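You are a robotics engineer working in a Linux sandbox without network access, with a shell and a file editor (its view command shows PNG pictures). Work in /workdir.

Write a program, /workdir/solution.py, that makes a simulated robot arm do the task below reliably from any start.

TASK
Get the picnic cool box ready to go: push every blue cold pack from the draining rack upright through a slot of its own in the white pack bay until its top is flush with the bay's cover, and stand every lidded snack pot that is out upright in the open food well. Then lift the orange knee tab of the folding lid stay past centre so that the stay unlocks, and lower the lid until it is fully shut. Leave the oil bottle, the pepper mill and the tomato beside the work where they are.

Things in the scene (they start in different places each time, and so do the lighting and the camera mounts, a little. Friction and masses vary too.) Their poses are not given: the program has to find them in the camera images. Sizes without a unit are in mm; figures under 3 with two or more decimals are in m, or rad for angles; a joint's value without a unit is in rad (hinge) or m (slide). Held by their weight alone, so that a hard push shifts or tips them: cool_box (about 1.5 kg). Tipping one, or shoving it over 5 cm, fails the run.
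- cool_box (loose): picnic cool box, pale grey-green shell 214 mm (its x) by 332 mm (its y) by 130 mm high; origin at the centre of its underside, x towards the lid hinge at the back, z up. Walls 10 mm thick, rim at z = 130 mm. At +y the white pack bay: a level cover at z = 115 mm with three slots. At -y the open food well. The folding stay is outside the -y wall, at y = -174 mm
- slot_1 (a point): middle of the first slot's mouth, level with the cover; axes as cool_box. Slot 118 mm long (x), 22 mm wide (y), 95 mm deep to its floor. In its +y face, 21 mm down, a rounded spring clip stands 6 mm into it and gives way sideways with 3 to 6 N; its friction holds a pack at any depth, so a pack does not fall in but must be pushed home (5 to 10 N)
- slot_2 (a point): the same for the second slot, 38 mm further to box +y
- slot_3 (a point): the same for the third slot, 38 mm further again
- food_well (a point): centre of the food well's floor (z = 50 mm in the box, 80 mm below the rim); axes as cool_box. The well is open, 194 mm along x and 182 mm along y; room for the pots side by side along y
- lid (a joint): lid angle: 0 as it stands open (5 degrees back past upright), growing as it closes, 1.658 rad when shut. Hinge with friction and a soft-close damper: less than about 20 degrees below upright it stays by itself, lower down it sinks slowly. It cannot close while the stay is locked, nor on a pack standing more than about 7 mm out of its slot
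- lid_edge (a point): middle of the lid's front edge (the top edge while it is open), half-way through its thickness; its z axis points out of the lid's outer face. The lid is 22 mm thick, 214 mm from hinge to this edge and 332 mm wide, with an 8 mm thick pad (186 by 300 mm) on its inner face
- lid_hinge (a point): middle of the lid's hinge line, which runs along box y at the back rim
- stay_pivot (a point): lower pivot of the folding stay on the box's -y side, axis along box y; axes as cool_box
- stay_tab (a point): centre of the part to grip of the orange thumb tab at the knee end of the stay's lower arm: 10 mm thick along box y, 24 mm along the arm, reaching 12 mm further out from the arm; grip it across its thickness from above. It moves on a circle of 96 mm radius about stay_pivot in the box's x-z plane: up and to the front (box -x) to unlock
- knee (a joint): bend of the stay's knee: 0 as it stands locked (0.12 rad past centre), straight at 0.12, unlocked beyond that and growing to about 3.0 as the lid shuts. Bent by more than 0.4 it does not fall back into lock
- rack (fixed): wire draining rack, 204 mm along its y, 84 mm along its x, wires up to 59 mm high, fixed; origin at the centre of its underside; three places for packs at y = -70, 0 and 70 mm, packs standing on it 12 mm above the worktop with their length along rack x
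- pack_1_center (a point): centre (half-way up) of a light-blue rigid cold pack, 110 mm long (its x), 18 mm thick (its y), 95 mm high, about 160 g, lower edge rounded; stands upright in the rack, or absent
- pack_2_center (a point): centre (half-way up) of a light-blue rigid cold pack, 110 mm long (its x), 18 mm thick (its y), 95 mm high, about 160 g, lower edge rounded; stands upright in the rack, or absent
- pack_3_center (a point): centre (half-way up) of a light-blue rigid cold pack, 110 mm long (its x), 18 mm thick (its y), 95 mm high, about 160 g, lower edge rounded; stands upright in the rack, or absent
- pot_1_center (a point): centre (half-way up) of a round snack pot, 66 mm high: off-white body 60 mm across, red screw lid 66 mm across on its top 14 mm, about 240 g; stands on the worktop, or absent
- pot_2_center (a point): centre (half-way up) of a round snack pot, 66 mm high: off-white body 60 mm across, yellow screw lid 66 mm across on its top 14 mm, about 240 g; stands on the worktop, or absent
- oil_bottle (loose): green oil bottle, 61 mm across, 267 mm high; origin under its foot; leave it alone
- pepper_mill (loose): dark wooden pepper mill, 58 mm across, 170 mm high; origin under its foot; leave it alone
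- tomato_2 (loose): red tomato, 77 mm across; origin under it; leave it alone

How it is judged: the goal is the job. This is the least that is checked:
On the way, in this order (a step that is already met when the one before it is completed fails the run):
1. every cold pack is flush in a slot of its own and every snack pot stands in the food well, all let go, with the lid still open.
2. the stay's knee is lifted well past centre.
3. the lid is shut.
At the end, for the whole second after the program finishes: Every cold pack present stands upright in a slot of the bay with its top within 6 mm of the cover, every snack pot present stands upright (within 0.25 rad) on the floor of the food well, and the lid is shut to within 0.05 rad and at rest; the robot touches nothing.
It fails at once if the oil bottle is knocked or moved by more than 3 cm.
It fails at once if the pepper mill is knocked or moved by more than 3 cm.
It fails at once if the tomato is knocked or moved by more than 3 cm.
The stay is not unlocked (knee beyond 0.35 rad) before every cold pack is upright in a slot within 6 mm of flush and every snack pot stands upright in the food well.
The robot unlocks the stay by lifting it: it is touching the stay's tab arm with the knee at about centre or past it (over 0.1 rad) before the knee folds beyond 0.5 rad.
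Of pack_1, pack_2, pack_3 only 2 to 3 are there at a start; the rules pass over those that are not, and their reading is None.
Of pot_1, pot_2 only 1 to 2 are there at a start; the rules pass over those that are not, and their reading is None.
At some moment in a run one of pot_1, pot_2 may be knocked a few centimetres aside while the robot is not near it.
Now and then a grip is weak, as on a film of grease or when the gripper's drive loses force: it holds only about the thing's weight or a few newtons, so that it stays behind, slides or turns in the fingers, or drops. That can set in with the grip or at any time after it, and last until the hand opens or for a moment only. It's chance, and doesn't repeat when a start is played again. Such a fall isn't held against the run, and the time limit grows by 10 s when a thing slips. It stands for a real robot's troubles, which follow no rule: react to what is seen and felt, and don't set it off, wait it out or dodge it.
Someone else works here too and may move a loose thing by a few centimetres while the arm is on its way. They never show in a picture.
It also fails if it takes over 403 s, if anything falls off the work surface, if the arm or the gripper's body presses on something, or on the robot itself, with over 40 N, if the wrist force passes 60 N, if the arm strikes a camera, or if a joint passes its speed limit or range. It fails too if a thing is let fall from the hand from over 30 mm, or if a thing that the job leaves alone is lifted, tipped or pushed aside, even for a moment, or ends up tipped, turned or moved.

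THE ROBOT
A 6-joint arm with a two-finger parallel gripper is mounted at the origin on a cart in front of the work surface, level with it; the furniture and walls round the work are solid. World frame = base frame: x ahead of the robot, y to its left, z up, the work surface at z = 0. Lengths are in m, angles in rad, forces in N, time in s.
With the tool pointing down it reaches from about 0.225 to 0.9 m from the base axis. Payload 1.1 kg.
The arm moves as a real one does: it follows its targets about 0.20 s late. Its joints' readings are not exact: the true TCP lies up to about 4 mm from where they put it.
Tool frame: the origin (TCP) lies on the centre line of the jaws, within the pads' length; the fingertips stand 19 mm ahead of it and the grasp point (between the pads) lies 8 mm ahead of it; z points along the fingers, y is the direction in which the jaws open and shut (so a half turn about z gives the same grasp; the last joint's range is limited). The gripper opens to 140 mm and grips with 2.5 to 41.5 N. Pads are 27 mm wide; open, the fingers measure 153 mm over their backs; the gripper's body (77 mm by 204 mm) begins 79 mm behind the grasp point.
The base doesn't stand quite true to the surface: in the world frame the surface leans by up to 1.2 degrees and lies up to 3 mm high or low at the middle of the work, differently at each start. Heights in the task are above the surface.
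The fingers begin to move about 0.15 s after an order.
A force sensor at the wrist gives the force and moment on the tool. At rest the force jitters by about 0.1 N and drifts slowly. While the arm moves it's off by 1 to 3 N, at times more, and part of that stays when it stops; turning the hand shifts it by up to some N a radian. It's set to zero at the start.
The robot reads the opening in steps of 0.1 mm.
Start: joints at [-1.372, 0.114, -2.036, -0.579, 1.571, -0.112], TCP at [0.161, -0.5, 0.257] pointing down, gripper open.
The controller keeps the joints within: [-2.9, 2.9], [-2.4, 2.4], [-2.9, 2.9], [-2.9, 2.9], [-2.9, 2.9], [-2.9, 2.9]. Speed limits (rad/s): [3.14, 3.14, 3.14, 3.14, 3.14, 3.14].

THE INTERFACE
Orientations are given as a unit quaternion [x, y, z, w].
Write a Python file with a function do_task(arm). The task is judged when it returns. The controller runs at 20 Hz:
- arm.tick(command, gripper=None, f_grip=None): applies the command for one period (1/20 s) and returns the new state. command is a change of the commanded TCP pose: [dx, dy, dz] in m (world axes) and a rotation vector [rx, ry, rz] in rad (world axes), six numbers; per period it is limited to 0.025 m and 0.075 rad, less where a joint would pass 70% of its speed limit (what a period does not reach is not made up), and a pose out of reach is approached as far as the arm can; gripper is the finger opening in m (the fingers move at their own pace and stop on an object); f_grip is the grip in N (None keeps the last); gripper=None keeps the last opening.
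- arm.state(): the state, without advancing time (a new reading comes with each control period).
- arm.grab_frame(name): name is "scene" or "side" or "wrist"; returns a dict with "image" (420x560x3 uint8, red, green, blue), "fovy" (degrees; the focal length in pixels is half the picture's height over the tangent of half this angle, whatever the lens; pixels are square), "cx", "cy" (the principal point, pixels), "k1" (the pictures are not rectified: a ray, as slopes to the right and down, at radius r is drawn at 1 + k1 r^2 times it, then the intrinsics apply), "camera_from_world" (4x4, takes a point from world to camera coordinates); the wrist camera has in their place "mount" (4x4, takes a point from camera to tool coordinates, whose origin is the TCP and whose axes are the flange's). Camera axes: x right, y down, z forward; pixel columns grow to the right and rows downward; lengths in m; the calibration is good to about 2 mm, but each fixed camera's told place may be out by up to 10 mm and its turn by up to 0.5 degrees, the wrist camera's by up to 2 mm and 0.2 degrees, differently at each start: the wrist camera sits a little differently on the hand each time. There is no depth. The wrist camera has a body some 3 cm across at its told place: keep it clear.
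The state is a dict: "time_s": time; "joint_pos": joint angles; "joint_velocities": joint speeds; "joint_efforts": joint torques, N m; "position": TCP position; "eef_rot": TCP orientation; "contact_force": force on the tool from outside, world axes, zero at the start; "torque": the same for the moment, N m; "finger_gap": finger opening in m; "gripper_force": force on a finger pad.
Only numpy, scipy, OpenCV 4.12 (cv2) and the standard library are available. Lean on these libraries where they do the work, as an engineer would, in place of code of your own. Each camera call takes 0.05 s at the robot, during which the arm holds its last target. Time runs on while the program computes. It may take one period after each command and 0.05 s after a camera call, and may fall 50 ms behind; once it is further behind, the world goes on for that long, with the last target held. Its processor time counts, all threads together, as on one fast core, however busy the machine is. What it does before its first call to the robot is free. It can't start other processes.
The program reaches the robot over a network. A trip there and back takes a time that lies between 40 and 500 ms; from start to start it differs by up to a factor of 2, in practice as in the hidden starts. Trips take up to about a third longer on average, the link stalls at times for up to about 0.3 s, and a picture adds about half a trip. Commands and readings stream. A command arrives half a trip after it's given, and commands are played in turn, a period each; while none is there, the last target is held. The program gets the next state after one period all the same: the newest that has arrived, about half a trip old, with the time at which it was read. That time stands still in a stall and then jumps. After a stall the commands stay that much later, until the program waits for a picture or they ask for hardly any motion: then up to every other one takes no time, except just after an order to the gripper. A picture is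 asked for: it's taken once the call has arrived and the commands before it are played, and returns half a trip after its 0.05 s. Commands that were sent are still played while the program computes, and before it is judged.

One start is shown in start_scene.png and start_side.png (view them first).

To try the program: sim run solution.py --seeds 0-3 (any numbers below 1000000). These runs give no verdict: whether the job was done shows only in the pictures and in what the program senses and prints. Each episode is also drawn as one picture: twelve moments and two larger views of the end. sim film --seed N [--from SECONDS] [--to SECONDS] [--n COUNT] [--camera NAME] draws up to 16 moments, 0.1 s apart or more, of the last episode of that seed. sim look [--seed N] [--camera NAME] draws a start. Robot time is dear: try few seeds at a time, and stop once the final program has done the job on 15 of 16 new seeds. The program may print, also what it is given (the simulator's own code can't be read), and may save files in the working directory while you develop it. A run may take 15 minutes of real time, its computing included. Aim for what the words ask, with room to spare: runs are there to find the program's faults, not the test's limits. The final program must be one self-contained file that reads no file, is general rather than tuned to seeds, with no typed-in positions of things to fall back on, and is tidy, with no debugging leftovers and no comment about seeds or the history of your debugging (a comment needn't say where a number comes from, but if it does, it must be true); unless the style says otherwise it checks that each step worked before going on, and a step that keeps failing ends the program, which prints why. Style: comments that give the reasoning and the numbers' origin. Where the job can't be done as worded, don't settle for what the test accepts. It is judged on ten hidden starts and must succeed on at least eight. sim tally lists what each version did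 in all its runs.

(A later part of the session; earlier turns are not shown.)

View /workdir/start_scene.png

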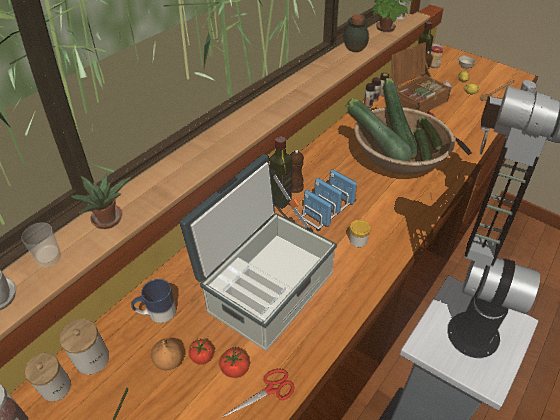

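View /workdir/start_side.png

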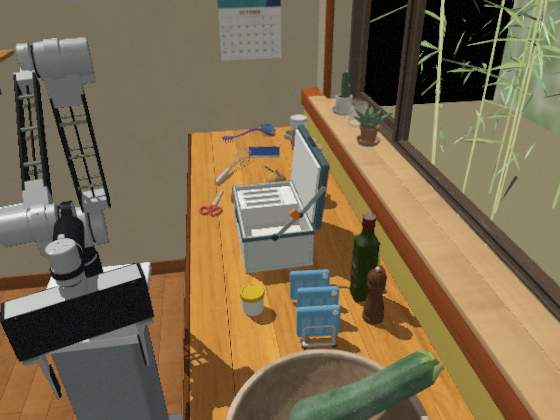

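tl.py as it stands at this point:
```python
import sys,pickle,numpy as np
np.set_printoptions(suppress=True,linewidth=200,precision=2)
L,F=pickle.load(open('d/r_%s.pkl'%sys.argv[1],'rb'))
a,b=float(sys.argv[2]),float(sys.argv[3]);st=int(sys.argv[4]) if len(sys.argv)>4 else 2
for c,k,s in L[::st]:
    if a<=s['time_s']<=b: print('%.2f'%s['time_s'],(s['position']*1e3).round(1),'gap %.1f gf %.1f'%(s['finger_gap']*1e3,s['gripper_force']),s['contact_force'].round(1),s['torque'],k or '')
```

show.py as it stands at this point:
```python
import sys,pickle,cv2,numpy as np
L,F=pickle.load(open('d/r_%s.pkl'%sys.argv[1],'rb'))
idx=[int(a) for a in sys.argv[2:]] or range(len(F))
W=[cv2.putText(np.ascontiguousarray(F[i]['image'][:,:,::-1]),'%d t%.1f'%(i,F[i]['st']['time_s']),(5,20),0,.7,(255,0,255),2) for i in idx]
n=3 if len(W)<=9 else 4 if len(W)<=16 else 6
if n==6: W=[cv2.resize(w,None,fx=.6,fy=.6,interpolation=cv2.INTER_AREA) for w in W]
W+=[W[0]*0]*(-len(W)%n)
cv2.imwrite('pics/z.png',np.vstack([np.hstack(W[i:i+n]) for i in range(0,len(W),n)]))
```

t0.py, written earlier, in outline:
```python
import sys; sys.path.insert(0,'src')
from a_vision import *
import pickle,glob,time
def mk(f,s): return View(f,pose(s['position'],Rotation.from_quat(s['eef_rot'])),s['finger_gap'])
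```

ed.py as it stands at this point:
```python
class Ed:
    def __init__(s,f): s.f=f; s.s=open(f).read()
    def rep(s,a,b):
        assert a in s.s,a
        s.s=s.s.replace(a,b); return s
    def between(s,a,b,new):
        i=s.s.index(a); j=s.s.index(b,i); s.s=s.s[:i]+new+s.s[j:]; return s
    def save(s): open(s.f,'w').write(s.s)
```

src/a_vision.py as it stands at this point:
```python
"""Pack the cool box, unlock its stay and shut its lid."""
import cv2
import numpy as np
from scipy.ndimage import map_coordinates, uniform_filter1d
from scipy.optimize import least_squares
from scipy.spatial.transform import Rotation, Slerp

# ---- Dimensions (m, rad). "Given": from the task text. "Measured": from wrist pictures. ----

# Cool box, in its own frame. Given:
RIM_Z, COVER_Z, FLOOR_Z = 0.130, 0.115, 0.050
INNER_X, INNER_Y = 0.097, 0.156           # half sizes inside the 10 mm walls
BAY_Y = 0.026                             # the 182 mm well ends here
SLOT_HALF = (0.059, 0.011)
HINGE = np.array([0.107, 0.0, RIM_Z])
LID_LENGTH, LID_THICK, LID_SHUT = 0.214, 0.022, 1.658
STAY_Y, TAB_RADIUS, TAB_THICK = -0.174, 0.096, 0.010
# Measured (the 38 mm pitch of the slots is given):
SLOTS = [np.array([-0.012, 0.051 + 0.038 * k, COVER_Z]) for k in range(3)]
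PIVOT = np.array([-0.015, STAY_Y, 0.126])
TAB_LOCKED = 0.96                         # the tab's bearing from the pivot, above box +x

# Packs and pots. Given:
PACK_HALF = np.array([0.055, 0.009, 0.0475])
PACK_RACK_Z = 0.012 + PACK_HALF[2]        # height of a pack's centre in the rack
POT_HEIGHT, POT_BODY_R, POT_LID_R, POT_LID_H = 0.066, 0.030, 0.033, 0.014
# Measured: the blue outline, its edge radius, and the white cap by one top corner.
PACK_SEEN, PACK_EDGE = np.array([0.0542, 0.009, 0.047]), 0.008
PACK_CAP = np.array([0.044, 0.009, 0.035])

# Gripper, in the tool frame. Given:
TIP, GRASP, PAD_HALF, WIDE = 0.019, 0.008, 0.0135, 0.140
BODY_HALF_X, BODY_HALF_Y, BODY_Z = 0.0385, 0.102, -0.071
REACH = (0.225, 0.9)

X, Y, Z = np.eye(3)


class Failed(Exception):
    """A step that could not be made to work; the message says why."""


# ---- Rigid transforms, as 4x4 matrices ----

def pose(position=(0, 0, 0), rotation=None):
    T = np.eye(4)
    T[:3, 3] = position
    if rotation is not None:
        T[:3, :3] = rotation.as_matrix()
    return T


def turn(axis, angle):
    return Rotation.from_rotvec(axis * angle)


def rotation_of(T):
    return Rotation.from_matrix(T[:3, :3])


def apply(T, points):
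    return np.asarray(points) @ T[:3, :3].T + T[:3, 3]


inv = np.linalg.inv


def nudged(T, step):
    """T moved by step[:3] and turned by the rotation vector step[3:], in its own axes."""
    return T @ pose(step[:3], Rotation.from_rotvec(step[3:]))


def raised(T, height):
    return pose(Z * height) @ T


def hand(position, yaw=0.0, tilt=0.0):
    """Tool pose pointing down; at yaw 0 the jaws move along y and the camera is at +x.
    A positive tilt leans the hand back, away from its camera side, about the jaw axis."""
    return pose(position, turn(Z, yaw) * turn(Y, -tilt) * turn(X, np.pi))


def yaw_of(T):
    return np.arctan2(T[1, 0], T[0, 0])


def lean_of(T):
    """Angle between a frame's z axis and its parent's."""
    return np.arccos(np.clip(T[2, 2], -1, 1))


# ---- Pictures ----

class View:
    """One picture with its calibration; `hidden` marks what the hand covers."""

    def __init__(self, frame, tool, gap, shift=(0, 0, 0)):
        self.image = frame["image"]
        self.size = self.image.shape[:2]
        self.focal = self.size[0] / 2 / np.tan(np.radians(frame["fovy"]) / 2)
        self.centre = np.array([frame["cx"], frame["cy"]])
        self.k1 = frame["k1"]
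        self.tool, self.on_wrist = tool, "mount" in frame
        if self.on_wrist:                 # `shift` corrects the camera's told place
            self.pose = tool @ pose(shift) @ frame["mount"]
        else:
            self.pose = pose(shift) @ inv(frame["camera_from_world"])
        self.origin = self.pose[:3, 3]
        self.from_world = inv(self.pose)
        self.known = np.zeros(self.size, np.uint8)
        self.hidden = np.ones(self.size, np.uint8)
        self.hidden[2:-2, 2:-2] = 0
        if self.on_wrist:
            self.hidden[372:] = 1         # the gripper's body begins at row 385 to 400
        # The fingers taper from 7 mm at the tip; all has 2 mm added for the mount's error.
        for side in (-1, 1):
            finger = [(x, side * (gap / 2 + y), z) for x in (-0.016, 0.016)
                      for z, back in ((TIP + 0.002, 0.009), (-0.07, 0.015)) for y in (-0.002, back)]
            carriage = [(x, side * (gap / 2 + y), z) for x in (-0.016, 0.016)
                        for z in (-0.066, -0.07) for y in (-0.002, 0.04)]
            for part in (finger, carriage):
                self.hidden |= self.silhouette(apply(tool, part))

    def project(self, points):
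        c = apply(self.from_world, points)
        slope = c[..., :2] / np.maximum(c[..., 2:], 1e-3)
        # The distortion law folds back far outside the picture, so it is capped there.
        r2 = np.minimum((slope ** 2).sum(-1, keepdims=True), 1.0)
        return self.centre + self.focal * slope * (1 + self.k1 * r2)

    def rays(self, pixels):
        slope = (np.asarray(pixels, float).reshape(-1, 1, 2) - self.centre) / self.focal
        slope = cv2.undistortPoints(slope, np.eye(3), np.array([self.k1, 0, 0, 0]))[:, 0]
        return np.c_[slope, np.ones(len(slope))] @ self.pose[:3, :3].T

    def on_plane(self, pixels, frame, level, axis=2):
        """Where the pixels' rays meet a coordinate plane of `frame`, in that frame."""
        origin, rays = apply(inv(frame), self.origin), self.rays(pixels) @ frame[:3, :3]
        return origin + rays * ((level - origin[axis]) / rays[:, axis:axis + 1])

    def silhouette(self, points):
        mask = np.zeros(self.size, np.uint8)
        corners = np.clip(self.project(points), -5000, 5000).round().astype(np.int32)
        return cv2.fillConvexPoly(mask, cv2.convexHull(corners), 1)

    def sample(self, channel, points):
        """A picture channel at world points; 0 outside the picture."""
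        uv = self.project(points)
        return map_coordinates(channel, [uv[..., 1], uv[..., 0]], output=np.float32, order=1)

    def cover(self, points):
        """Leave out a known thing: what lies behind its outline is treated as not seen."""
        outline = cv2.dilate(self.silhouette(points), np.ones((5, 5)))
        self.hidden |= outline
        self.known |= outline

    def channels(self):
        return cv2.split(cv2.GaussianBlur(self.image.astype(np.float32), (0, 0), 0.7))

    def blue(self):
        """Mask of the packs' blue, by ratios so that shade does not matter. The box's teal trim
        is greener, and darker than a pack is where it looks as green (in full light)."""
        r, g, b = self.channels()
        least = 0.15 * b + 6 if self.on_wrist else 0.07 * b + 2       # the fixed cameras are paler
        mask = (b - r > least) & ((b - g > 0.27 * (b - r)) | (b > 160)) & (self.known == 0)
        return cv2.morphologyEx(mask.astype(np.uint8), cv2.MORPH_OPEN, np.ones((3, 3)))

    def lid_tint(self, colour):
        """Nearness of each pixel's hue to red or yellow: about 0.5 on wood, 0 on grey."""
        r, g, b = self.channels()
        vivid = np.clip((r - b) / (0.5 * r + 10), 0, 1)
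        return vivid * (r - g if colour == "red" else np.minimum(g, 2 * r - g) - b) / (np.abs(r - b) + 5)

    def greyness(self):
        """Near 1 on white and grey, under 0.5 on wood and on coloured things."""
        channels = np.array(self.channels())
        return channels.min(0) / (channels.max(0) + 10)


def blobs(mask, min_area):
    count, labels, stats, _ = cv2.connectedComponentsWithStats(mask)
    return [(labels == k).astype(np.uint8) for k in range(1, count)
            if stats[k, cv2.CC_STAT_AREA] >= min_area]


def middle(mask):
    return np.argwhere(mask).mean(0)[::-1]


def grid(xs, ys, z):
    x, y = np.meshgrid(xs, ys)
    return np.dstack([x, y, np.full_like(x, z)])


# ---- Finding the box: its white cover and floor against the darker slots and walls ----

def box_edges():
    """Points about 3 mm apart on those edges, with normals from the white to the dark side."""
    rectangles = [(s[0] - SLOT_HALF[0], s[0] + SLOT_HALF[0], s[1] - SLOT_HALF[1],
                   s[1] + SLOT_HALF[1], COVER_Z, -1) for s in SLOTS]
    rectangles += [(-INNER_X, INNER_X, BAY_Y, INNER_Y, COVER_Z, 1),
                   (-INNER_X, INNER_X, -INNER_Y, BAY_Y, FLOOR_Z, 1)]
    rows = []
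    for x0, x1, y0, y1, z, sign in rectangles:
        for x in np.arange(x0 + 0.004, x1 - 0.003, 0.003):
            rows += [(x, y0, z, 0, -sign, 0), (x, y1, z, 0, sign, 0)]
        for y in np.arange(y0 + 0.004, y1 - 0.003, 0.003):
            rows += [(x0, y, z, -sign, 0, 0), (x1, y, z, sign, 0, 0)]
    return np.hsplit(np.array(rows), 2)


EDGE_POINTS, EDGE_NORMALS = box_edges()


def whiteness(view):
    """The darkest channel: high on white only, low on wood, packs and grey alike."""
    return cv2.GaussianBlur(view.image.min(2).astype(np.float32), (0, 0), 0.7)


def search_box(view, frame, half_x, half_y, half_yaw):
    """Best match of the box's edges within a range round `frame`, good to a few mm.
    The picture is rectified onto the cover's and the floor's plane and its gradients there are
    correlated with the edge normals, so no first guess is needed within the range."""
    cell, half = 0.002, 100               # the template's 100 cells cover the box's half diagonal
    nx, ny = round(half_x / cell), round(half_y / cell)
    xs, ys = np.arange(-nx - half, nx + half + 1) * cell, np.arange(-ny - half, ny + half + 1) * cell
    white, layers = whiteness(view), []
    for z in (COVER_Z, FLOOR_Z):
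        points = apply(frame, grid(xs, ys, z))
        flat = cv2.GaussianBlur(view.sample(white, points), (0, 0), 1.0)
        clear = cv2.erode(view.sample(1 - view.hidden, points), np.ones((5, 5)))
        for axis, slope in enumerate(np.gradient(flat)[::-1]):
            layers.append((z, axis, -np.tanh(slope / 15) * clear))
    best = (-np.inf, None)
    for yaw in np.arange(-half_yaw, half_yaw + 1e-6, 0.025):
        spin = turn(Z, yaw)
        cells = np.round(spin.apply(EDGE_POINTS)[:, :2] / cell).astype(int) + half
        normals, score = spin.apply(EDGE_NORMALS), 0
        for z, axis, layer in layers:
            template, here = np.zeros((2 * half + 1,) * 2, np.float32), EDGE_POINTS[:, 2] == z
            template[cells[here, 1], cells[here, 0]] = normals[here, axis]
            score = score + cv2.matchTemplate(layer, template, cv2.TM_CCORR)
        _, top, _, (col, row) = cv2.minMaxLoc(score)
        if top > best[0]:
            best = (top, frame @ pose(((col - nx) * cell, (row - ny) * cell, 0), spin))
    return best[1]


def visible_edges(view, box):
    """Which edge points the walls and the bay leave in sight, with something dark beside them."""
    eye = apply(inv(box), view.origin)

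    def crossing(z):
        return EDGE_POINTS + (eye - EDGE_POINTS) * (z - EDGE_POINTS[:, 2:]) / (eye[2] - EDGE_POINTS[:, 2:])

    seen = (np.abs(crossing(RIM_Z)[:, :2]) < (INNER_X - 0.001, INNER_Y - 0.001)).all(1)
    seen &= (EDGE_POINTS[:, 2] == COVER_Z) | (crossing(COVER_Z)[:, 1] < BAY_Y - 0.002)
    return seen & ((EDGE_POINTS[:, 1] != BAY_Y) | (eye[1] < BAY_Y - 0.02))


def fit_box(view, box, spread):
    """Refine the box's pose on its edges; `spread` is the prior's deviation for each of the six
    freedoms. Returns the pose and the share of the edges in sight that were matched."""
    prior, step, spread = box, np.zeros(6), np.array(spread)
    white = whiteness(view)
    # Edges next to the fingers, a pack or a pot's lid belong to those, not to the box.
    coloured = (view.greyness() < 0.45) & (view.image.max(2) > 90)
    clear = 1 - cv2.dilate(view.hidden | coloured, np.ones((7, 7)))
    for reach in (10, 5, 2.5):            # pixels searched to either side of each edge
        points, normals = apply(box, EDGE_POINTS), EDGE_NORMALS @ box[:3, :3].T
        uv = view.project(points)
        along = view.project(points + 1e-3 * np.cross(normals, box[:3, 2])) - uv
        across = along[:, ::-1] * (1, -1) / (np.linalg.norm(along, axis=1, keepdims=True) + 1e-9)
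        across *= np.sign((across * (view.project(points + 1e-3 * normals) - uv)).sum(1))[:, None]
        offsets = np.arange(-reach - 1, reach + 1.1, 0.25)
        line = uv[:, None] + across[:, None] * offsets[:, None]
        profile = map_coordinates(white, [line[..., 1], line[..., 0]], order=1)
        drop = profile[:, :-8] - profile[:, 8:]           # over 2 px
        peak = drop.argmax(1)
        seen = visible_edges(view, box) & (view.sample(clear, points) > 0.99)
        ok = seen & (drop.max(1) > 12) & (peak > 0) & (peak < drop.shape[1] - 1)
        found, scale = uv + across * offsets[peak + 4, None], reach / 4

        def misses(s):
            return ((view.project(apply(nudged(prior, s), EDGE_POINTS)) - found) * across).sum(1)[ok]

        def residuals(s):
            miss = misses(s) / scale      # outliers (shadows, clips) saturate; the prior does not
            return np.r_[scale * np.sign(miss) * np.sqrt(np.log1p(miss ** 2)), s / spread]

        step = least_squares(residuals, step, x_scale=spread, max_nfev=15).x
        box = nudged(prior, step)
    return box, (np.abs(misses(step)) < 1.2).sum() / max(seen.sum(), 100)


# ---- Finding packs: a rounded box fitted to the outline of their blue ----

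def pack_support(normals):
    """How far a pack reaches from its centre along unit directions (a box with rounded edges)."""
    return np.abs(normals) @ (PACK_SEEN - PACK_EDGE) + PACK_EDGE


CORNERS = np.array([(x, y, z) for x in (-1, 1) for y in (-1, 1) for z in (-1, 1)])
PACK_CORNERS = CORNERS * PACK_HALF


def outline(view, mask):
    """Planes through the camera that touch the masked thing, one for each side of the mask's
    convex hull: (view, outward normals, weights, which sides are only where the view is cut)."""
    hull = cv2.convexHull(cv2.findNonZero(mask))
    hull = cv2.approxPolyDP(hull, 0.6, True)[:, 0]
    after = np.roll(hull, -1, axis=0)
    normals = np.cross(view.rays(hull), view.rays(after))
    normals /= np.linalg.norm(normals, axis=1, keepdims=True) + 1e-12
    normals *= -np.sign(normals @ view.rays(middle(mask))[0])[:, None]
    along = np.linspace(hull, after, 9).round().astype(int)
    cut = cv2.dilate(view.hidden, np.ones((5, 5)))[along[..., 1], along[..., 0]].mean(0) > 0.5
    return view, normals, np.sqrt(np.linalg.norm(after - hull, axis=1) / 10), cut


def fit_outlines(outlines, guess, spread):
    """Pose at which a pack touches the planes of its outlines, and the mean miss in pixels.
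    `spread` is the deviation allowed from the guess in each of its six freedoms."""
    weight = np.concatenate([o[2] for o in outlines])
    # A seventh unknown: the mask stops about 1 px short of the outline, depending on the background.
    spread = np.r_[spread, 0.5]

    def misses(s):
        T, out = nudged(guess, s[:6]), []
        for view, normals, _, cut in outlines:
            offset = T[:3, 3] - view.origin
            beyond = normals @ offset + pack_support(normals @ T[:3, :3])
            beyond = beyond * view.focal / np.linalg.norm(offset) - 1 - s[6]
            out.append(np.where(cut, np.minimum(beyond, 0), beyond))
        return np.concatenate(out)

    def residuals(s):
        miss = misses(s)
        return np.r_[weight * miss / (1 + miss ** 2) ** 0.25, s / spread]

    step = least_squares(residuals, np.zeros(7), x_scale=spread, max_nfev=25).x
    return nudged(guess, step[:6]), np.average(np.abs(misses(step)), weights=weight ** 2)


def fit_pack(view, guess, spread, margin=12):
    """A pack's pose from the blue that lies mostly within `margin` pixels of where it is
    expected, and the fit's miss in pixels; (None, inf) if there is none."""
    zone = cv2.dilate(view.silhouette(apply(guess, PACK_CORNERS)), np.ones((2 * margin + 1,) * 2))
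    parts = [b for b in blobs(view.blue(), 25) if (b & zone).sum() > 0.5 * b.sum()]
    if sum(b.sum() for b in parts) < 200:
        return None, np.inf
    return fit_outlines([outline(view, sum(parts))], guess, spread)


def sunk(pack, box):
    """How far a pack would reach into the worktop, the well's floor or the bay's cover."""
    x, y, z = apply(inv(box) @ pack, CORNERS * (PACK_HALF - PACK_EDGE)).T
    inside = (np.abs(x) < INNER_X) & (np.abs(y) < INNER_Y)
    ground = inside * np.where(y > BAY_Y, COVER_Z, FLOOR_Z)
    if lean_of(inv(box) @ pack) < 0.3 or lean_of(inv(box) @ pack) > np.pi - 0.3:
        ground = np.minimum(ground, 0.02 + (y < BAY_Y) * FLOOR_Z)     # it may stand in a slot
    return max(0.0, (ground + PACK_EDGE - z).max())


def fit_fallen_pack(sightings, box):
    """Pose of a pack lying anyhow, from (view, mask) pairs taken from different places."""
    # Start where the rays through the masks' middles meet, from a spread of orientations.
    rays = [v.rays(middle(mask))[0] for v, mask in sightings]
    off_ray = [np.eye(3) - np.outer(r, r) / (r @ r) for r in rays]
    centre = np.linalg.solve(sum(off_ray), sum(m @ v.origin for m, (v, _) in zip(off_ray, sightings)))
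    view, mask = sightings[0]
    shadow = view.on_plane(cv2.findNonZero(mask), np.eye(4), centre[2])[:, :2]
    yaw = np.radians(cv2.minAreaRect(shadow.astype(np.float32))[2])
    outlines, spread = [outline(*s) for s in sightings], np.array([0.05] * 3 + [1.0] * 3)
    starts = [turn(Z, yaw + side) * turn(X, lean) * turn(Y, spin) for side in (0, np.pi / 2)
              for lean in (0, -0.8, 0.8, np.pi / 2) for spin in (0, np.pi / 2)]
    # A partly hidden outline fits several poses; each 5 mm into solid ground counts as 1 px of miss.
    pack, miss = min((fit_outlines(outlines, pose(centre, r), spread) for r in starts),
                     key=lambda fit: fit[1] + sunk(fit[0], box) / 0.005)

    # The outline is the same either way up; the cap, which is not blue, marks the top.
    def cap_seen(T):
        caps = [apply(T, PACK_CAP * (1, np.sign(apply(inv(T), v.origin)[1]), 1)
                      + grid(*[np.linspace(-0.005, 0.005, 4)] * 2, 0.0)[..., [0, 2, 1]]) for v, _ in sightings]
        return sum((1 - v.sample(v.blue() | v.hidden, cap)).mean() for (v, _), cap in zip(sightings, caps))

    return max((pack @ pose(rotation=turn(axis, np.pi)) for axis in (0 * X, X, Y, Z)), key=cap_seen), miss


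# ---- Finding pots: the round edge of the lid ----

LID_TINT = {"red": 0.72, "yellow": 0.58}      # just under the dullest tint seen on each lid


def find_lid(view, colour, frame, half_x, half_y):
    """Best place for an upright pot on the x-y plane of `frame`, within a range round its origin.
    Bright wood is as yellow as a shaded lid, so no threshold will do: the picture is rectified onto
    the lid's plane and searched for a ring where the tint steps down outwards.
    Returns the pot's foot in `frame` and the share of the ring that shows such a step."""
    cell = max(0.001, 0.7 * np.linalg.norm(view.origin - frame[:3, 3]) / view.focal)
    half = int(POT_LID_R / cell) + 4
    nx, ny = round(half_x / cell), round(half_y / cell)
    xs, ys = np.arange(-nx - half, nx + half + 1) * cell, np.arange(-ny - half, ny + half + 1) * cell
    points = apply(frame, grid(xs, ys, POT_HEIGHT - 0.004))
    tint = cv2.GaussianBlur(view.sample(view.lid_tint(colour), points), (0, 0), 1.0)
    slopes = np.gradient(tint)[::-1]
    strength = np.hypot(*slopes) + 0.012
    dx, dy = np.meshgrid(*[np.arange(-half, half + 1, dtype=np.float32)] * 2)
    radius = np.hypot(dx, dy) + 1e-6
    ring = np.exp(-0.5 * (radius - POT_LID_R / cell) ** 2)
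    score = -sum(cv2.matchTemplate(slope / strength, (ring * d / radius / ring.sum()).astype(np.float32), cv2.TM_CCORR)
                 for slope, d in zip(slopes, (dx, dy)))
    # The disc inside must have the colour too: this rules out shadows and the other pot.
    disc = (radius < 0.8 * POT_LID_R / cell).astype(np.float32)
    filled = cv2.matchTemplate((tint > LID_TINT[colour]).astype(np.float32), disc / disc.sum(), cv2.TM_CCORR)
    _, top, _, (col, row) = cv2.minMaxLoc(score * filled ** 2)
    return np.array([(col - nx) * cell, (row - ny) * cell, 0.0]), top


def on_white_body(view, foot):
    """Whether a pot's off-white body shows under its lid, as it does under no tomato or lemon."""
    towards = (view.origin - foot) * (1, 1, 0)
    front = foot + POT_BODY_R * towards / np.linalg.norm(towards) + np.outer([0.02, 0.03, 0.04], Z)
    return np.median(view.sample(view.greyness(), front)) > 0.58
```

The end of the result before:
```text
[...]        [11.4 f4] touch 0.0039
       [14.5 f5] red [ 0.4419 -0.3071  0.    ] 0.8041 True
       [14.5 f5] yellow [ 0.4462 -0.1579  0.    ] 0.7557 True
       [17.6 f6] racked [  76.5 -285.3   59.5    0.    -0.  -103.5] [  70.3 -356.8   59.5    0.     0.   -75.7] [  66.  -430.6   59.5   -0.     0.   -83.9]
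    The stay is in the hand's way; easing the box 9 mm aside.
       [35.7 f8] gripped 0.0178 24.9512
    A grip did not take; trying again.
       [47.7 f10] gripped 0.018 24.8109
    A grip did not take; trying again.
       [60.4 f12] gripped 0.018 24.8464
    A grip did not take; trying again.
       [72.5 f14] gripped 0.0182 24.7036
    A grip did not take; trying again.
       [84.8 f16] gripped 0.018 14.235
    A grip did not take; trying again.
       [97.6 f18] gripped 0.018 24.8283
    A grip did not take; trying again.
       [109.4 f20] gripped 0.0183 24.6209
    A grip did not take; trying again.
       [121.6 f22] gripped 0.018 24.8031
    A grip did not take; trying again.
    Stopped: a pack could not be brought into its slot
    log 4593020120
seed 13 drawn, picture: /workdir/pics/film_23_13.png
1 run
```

```bash
cd /workdir; head -30 o2.txt; python3 tl.py 4593007132 53 56 2;  python3 tl.py 4593007132 162 165 3; python3 show.py 4593007132 10 15 23 35 45 53 54 55 56; cp pics/z.png pics/z2.png;  python3 show.py 4593020120 3 5 6 7 8 9
```

View /workdir/pics/z2.png

View /workdir/pics/z.png

```text
seed 13: ran (129.02 s, 2.58 s of it while the program computed)
  peaks (forces smoothed over 0.04 s; joint_speed as a share of its limit): {'wrist_N': 15.12, 'joint_speed': 0.26}; upsets: ['cool_box was moved 32 mm at 8.8 s', 'pot_1 knocked at 53.3 s']
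  printed:
       [7.1 f3] box [574.3 206.8  -6.7  25.7  16.2 -57.8] 0.8247
       [11.4 f4] touch 0.0039
       [14.5 f5] track [-15.8 -27.9   0.   -0.    0.   -3. ] 0.8176
       [14.5 f5] red [ 0.4419 -0.3071  0.    ] 0.8041 True
       [14.5 f5] yellow [ 0.4462 -0.1579  0.    ] 0.7557 True
       [17.6 f6] racked [  76.5 -285.3   59.5    0.    -0.  -103.5] [  70.3 -356.8   59.5    0.     0.   -75.7] [  66.  -430.6   59.5   -0.     0.   -83.9]
       [17.6 f6] spare -0.0005
    The stay is in the hand's way; easing the box 9 mm aside.
       [28.0 f7] track [-0.3  7.3  0.   0.   0.  -1.5] 0.7778
       [31.1 f8] fine [  74.1 -293.1   59.5    0.    -0.  -107.3] 1.0283
       [35.7 f8] gripped 0.0178 24.9512
       [36.8 f9] lifted [ 0.6 -2.  21.5  0.   0.  -1.1] 0.2609
    A grip did not take; trying again.
       [41.2 f9] spare 0.0071
       [43.0 f10] fine [  74.4 -297.3   59.5    0.     0.  -103.7] 0.8773
       [47.7 f10] gripped 0.018 24.8109
       [48.7 f11] lifted [ 0.9 -2.6 16.6  0.   0.   7. ] 0.4355
    A grip did not take; trying again.
       [54.1 f11] spare 0.0115
       [55.8 f12] fine [  73.7 -298.    59.5    0.     0.   -90.3] 0.7533
       [60.4 f12] gripped 0.018 24.8464
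       [61.5 f13] lifted [ 0.9 -2.4 17.3  0.   0.  -1.2] 0.3186
    A grip did not take; trying again.
       [66.2 f13] spare 0.0127
       [67.9 f14] fine [  73.3 -299.7   59.5   -0.    -0.   -73.3] 1.1763
       [72.5 f14] gripped 0.0182 24.7036
       [73.5 f15] lifted [ 0.8 -2.9 16.4  0.   0.  -2.7] 0.4652
53.08 [339.5 227.1  20.2] gap 132.0 gf 0.0 [ 0.  -0.2  0.8] [ 0.19  0.54 -0.01] 
53.19 [339.5 227.1  20.2] gap 132.0 gf 0.0 [-0.5  0.3  0.4] [ 0.2   0.52 -0.01] 
53.29 [339.5 227.1  20.1] gap 132.0 gf 0.0 [-0.4 -0.1  0.5] [ 0.19  0.52 -0.03] 
53.38 [339.5 227.1  20.1] gap 132.0 gf 0.0 [-0.3  0.3  0.5] [ 0.2   0.52 -0.01] 
53.48 [339.5 227.1  20.1] gap 131.1 gf 0.0 [-0.4 -0.   0.6] [ 0.18  0.51 -0.02] 
53.58 [339.5 227.1  20.1] gap 115.2 gf 0.0 [-0.4  0.1  0.4] [ 0.19  0.5  -0.02] 
53.67 [339.5 227.1  20.1] gap 109.6 gf 40.0 [-0.4  0.2  0.3] [ 0.14  0.57 -0.01] 
53.76 [339.5 227.1  20.1] gap 109.6 gf 40.0 [-0.6  0.5  0.6] [ 0.14  0.55 -0.  ] 
53.89 [339.6 227.1  20.1] gap 109.8 gf 18.8 [-0.6  0.6  0.4] [ 0.12  0.54 -0.01] 
53.99 [339.6 227.1  20.1] gap 109.8 gf 18.7 [-0.5  0.2  0.3] [ 0.12  0.54 -0.03] 
54.10 [339.6 227.1  20.1] gap 109.8 gf 18.7 [-0.6  0.2  0.6] [ 0.15  0.54 -0.01] 
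54.19 [339.6 227.1  20.1] gap 109.8 gf 18.7 [-0.4  0.3  0.6] [ 0.13  0.54 -0.01] 
54.29 [339.7 227.3  21. ] gap 109.8 gf 18.7 [-0.  -0.  -1.1] [ 0.25  0.65 -0.  ] 
54.37 [339.7 227.3  23.6] gap 109.8 gf 18.7 [-0.3  0.5 -0.8] [ 0.25  0.64 -0.03] 
54.49 [339.7 227.3  29.7] gap 109.8 gf 18.7 [-0.4  0.1 -0.8] [ 0.24  0.64 -0.02] 
54.58 [339.8 227.3  33.8] gap 109.8 gf 18.7 [ 0.2  0.4 -0.7] [ 0.23  0.62 -0.03] 
55.05 [339.5 227.1  37.8] gap 109.8 gf 18.7 [-0.5  0.1 -1.3] [ 0.28  0.59 -0.01] 
55.17 [339.5 227.   37.9] gap 109.8 gf 18.7 [-0.2  0.2 -1.4] [ 0.27  0.58 -0.03] 
55.28 [339.5 227.   38. ] gap 109.8 gf 18.7 [-0.8  0.1 -1.3] [ 0.28  0.59 -0.02] 
55.37 [339.5 227.   38.2] gap 109.8 gf 18.7 [-0.6  0.2 -1.4] [ 0.27  0.6  -0.01] 
55.44 [339.4 226.9  39.6] gap 109.8 gf 18.7 [-0.5 -0.2 -1.7] [0.29 0.63 0.  ] 
55.58 [339.2 226.8  49.9] gap 109.5 gf 18.7 [ 0.   0.3 -2. ] [ 0.26  0.69 -0.03] 
55.67 [339.4 227.   65.5] gap 108.3 gf 18.5 [ 0.2  1.3 -2.1] [ 0.22  0.65 -0.01] 
55.76 [340.  227.7  87.6] gap 69.5 gf 0.0 [ 0.1 -0.  -0.8] [ 0.21  0.5  -0.01] 
55.87 [340.4 228.5 118. ] gap 22.2 gf 0.0 [-0.  -0.1 -1.3] [ 0.21  0.5  -0.01] 
55.97 [340.5 229.1 147.5] gap 2.7 gf 0.0 [ 0.2 -0.8  0.9] [ 0.2   0.49 -0.02] 
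162.04 [540.5 326.2 135.4] gap 132.0 gf 0.0 [-0.4  0.2  0.9] [ 0.56 -0.03  0.02] {'gripper': 0, 'f_grip': 40}
162.20 [540.6 326.2 135.3] gap 132.0 gf 0.0 [-0.3 -0.   0.5] [ 0.57 -0.    0.02] 
162.35 [540.5 326.2 135.3] gap 132.0 gf 0.0 [-0.4 -0.   0.5] [ 0.56 -0.01  0.02] 
162.50 [540.6 326.2 135.3] gap 109.8 gf 40.1 [-1.9 -0.4  1.3] [ 0.42  0.11 -0.14] 
162.66 [540.6 326.2 135.3] gap 109.6 gf 40.0 [-0.6  0.7  1.9] [ 0.41  0.09 -0.04] 
162.80 [540.6 326.2 135.3] gap 109.9 gf 13.4 [-0.   0.1  0.8] [ 0.55 -0.05  0.06] 
162.96 [540.6 326.2 135.3] gap 109.9 gf 13.3 [-0.2  0.3  1. ] [ 0.54 -0.06  0.06] 
163.11 [540.6 326.2 135.3] gap 109.9 gf 13.3 [0.1 0.1 1.1] [ 0.51 -0.07  0.08] 
163.24 [539.5 325.6 136.3] gap 109.9 gf 13.3 [-0.2  0.2 -1.1] [ 0.71 -0.08  0.02] 
163.40 [539.9 325.9 144.1] gap 109.8 gf 13.3 [ 0.3 -0.5 -1.1] [ 0.68 -0.06 -0.  ] 
163.56 [540.5 326.3 151.2] gap 109.8 gf 13.3 [-0.2  0.1 -0.1] [ 0.65 -0.05  0.03] 
164.07 [540.4 326.2 153. ] gap 109.6 gf 13.3 [-0.2  0.3 -0.6] [ 0.68 -0.01 -0.01] 
164.21 [540.5 326.2 153.2] gap 109.6 gf 13.3 [-0.3 -0.  -0.8] [ 0.7  -0.02  0.01] 
164.37 [540.3 326.  155.8] gap 109.6 gf 13.3 [ 0.1  0.1 -0.9] [ 0.7  -0.04  0.02] 
164.52 [540.4 326.  171. ] gap 89.4 gf 0.0 [-0.9  1.3 -1. ] [ 0.61 -0.06  0.04] 
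164.66 [540.9 326.4 202.2] gap 27.6 gf 0.0 [-1.3  0.5 -0.4] [ 0.56 -0.03  0.01] 
164.80 [541.2 326.8 241.4] gap 1.5 gf 0.0 [-0.9 -1.7  0.7] [ 0.5  -0.02 -0.01]
```

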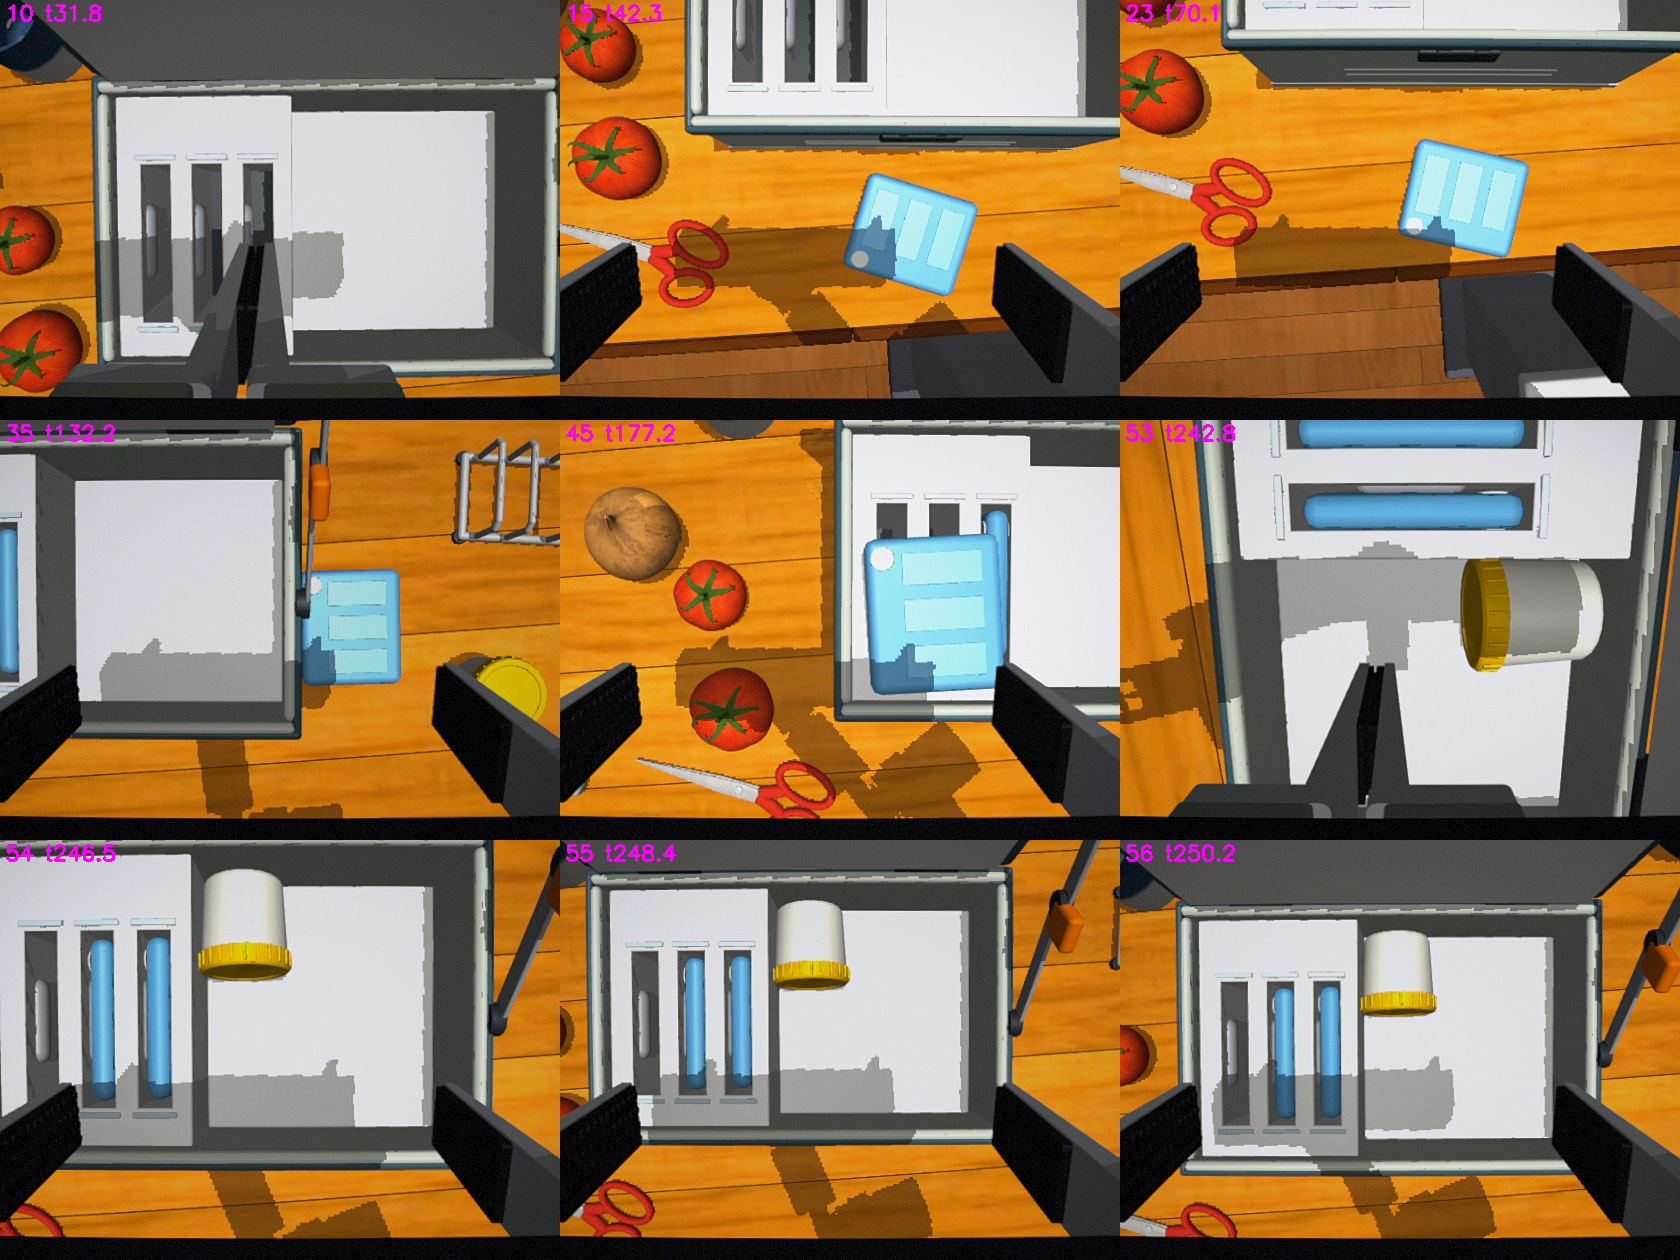

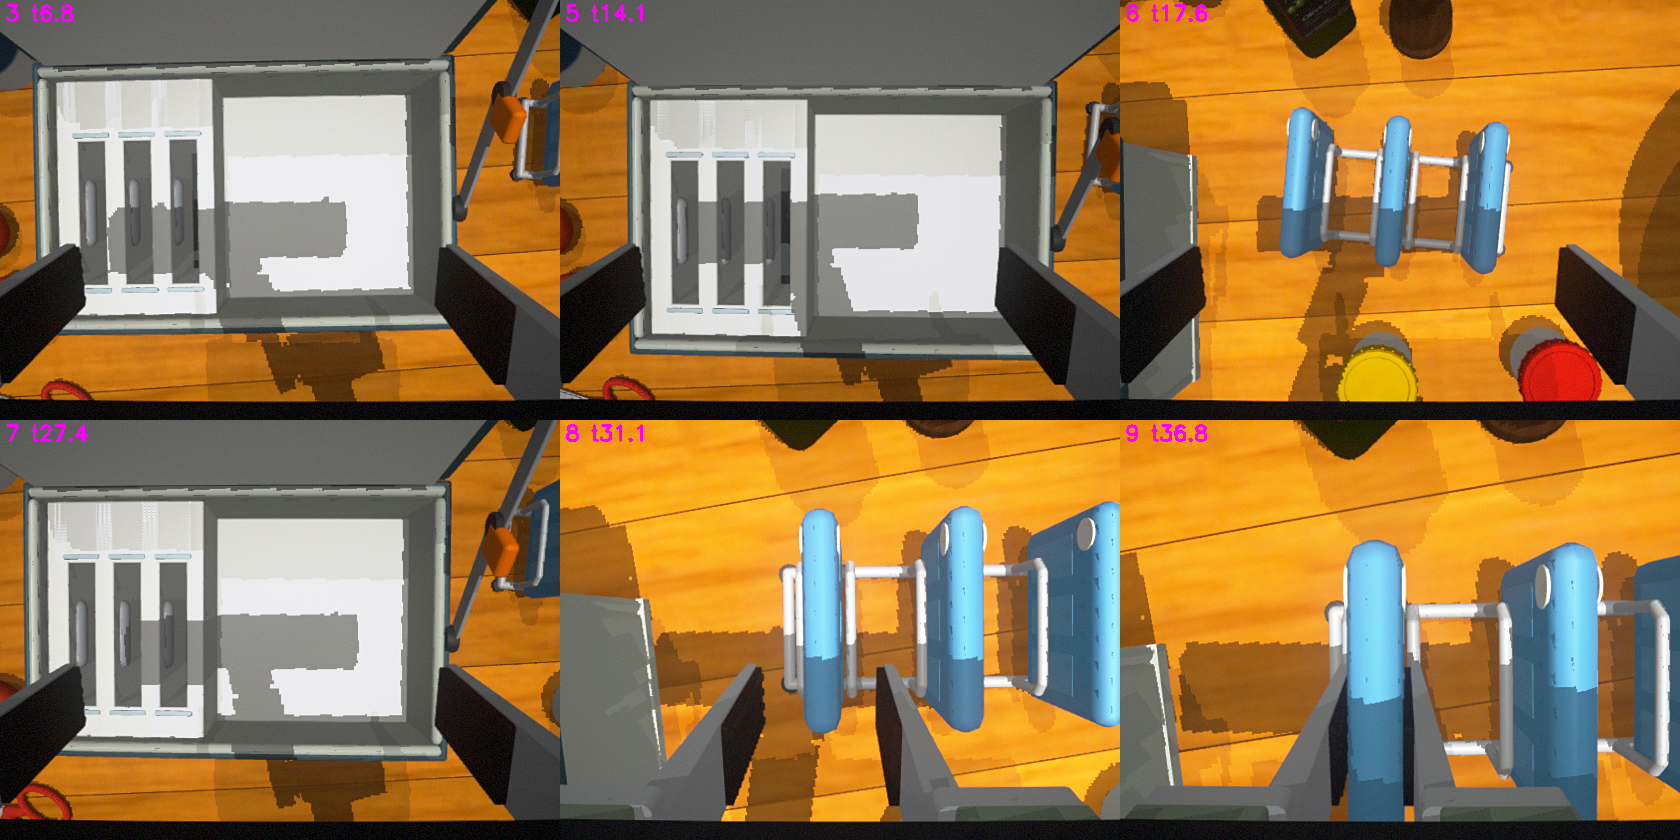

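```bash
cd /workdir; cat > t7.py <<'E'
from t0 import *
import a_vision as A, sys
def variants():
    w0=A.whiteness
    yield 'lin',w0
    yield 'log',lambda v:100*np.log(w0(v)+10)
    yield 'inv',lambda v:-12000/(w0(v)+10)
w0=A.whiteness
for fn in sorted(glob.glob('d/r_*')):
    L,F=pickle.load(open(fn,'rb')); V=[mk(f,f['st']) for f in F[:30]]
    A.whiteness=w0
    b=search_box(V[0],pose((.56,0,0)),.3,.3,.2); b=search_box(V[3],b,.05,.05,.1); o=[]
    for n,w in list(variants()):
        A.whiteness=w; t,q=fit_box(V[3],b,(.01,.01,.01,.03,.03,.05)); o.append('%s z%.1f %s %.2f'%(n,t[2,3]*1e3,(rotation_of(t).as_rotvec()[:2]*1e3).round(1),q))
    print(fn[4:-4],b[:2,3],*o,sep=' | ')
A.whiteness=w0
L,F=pickle.load(open('d/r_4593020120.pkl','rb'));cv2.imwrite('pics/z.png',cv2.resize(F[3]['image'][40:340,20:480,::-1],None,fx=3.5,fy=3.5,interpolation=cv2.INTER_CUBIC))
E
python3 t7.py
```

View /workdir/pics/z.png

```text
1802389277 | [0.5772 0.1746] | lin z-6.0 [-12.5  14.9] 1.00 | log z-5.5 [-12.   14.7] 1.00 | inv z-4.9 [-11.3  15.8] 1.00
1802408490 | [0.5472 0.1852] | lin z-9.4 [-14.3  -3.5] 0.99 | log z-8.9 [-14.4  -3.2] 1.00 | inv z-8.6 [-16.3  -4.1] 0.98
2638496478 | [0.5772 0.1746] | lin z-5.9 [-12.2  15.8] 1.00 | log z-5.3 [-12.8  17. ] 1.00 | inv z-5.0 [-12.3  15.5] 1.00
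2638500823 | [0.5472 0.1852] | lin z-10.0 [-15.9  -5.4] 1.00 | log z-9.4 [-16.7  -5. ] 1.00 | inv z-8.6 [-13.6  -9.2] 0.98
3426238145 | [0.5639 0.1784] | lin z-0.4 [ 1.2 16.5] 1.00 | log z0.4 [-0.3 15.5] 1.00 | inv z1.3 [ 4.2 17.5] 0.99
3426239686 | [0.5472 0.1852] | lin z-10.6 [-16.4  -4.2] 0.96 | log z-9.7 [-15.   -4.5] 1.00 | inv z-9.1 [-14.   -8.7] 0.99
431171920 | [0.578  0.1898] | lin z-3.9 [-8.8 19.6] 0.99 | log z-3.0 [-8.5 17.9] 1.00 | inv z-2.4 [-6.  15.4] 1.00
4593007132 | [0.5519 0.2102] | lin z-4.2 [-10.4  -8.1] 1.00 | log z-3.5 [-10.8 -12.1] 1.00 | inv z-2.6 [ -7.9 -14.7] 1.00
4593020120 | [0.5758 0.2019] | lin z-6.7 [25.6 15.3] 0.83 | log z-6.3 [23.6 13.6] 0.82 | inv z-2.5 [-0.2 12.4] 0.97
622170934 | [0.578  0.1898] | lin z-4.0 [-10.  18.] 0.99 | log z-2.9 [-9.  16.2] 1.00 | inv z-2.5 [-6.3 14.9] 1.00
990219709 | [0.5655 0.2073] | lin z-1.3 [10.3  1.7] 0.87 | log z-0.9 [11.1 -7.3] 0.91 | inv z-0.6 [ 13.9 -11.6] 0.94
```

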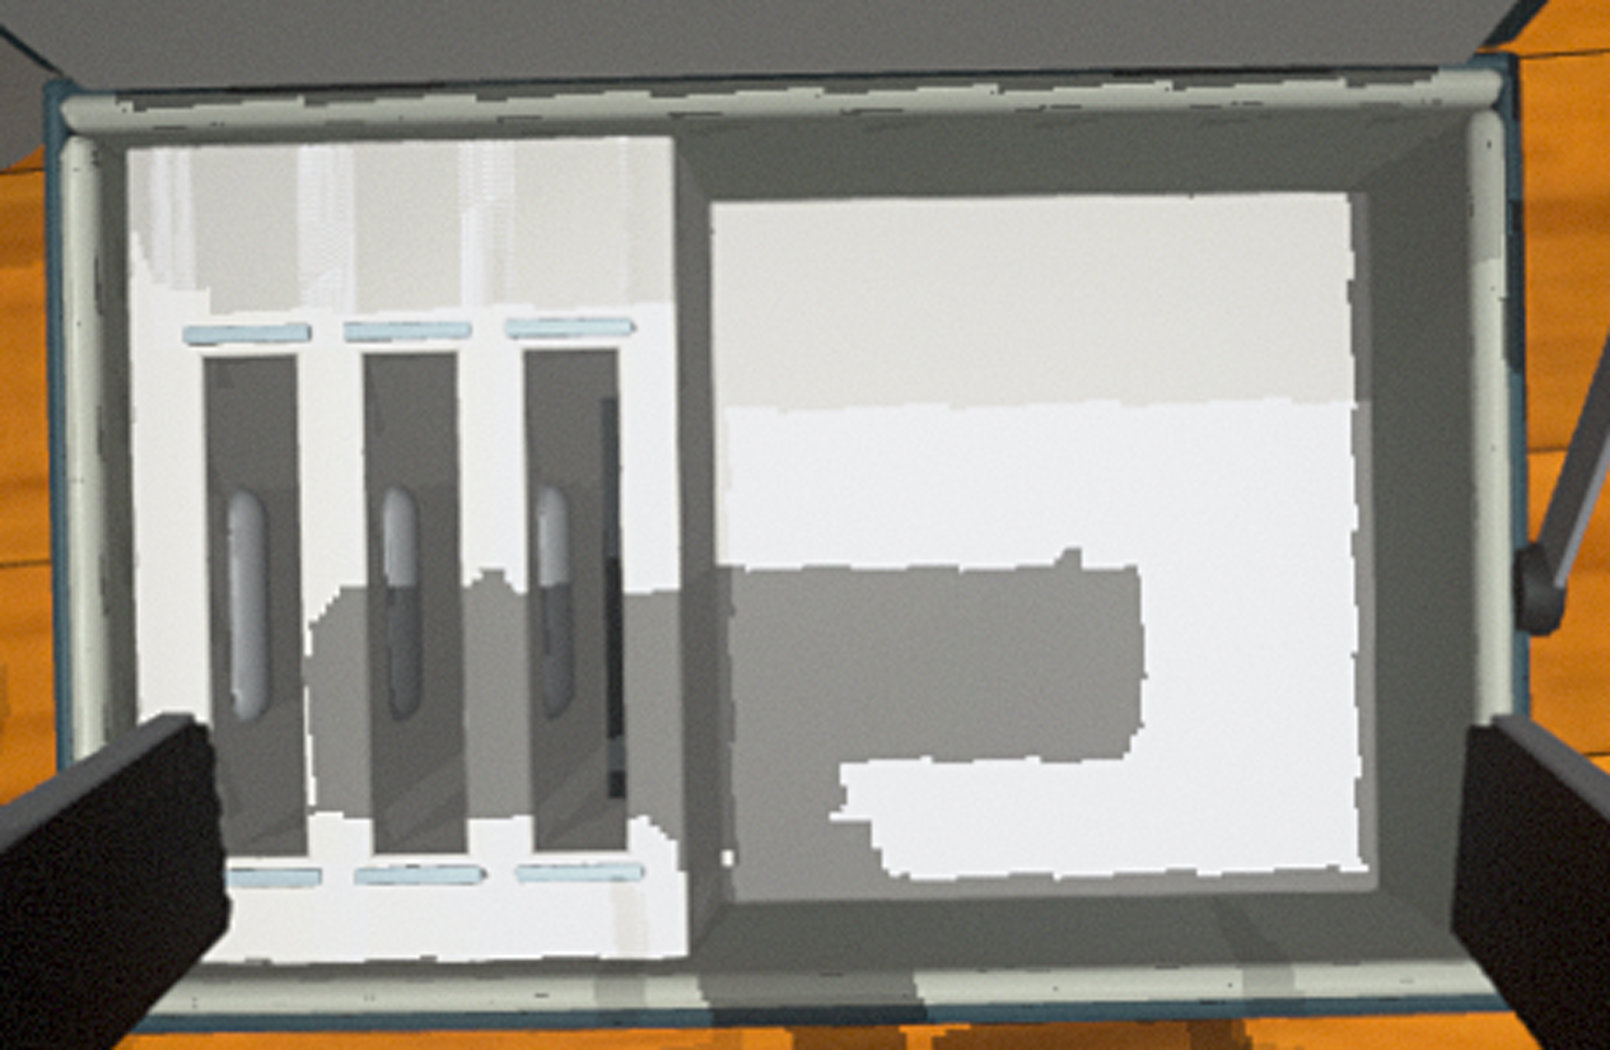

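```bash
cd /workdir; python3 - <<'E'
from ed import Ed
e=Ed('src/a_vision.py')
e.rep('''        peak = drop.argmax(1)
''','''        # A wall often casts a narrow shadow whose edge is the stronger one. Its own foot is the
        # step that ends darkest, so steps are weighed by that to choose, then placed unweighted.
        darkest = (drop / (profile[:, :-8] + 10) / (profile[:, 8:] + 10) ** 1.5).argmax(1)
        near = np.abs(np.arange(drop.shape[1]) - darkest[:, None]) <= 5
        drop = np.where(near | ~AT_WALL[:, None], drop, 0)
        peak = drop.argmax(1)
''').rep("EDGE_POINTS, EDGE_NORMALS = box_edges()\n","""EDGE_POINTS, EDGE_NORMALS = box_edges()
AT_WALL = (EDGE_POINTS[:, 2] == FLOOR_Z) | (np.abs(EDGE_POINTS[:, :2]) == (INNER_X, INNER_Y)).any(1)
""").save()
E
cat > t7.py <<'E'
from t0 import *
for fn in sorted(glob.glob('d/r_*'))+sorted(glob.glob('d/p2*')):
    L,F=pickle.load(open(fn,'rb')); V=[mk(f,f['st']) for f in F]
    b0=search_box(V[0],pose((.56,0,0)),.3,.3,.2); o=[]
    W=[v for v in V[3:] if v.on_wrist and v.origin[2]>.38 and abs(v.origin[1]-b0[1,3])<.1 and abs(v.origin[0]-b0[0,3])<.06][:5]
    for v in W:
        b=search_box(v,b0,.05,.05,.1);t,q=fit_box(v,b,(.01,.01,.01,.03,.03,.05)); o.append('z%.1f %s %.2f'%(t[2,3]*1e3,(rotation_of(t).as_rotvec()[:2]*1e3).round(0),q))
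    print(fn[4:14],*o,sep=' | ')
E
python3 t7.py
```

```text
1802389277 | z-6.0 [-12.  15.] 1.00 | z-14.7 [-57.  -2.] 0.39
1802408490 | z-9.4 [-14.  -4.] 0.99 | z-10.4 [-17.  -3.] 0.94 | z-9.6 [-16.  -3.] 0.94 | z-11.2 [-11.  -3.] 0.99 | z-10.0 [-10.  -1.] 1.00
2638496478 | z-5.9 [-12.  16.] 1.00 | z-5.2 [-13.  15.] 0.99 | z-5.5 [-12.  14.] 0.98 | z-5.9 [-12.  19.] 0.98 | z-4.8 [-11.  19.] 0.94
2638500823 | z-10.0 [-16.  -5.] 1.00 | z-10.3 [-15.  -5.] 0.97 | z-10.0 [-16.  -6.] 0.98 | z-10.8 [-16.  -0.] 0.92 | z-10.2 [-13.  -1.] 0.99
3426238145 | z-0.4 [ 1. 16.] 1.00 | z0.2 [ 1. 19.] 1.00 | z-0.8 [-1. 19.] 1.00 | z-0.1 [-1. 19.] 1.00 | z-0.4 [-1. 16.] 1.00
3426239686 | z-10.6 [-16.  -4.] 0.96 | z-9.8 [-13.  -5.] 0.99 | z-10.5 [-15.  -1.] 0.91 | z-10.0 [-14.  -1.] 0.99 | z-10.0 [-16.  -1.] 1.00
431171920. | z-3.9 [-9. 20.] 0.99
4593007132 | z-4.2 [-10.  -8.] 1.00 | z-3.7 [ -9. -12.] 1.00 | z-4.3 [-9. -9.] 1.00 | z-4.2 [-9. -9.] 1.00 | z-4.0 [-9. -9.] 1.00
4593020120 | z-3.5 [-1. 14.] 0.96 | z-3.2 [-2. 10.] 0.94 | z-3.3 [-1. 13.] 0.98
622170934. | z-4.0 [-10.  18.] 0.99 | z-3.2 [-8. 19.] 0.98 | z-3.4 [-4. 20.] 0.96
990219709. | z-1.5 [11.  1.] 0.90 | z-1.3 [15.  3.] 0.97 | z-1.0 [15.  1.] 0.97 | z-2.0 [11. -9.] 0.96 | z-1.2 [ 9. -7.] 0.90
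_179922016 | z-5.7 [-11.  15.] 0.99 | z-5.1 [-11.  20.] 0.98
_179922016 | z-0.1 [ 0. 18.] 1.00 | z-0.4 [ 5. 18.] 0.98
_179922017 | z-5.3 [-8.  7.] 0.99 | z-4.6 [-4.  9.] 0.97
_179922017 | z-1.4 [11. -5.] 0.92 | z-0.7 [11.  2.] 0.95
_179922020 | z-4.0 [ 3. 18.] 0.99 | z-3.6 [ 7. 20.] 0.94
_179922020 | z-10.2 [-15.  -6.] 0.99 | z-9.4 [-15.   1.] 0.99
```

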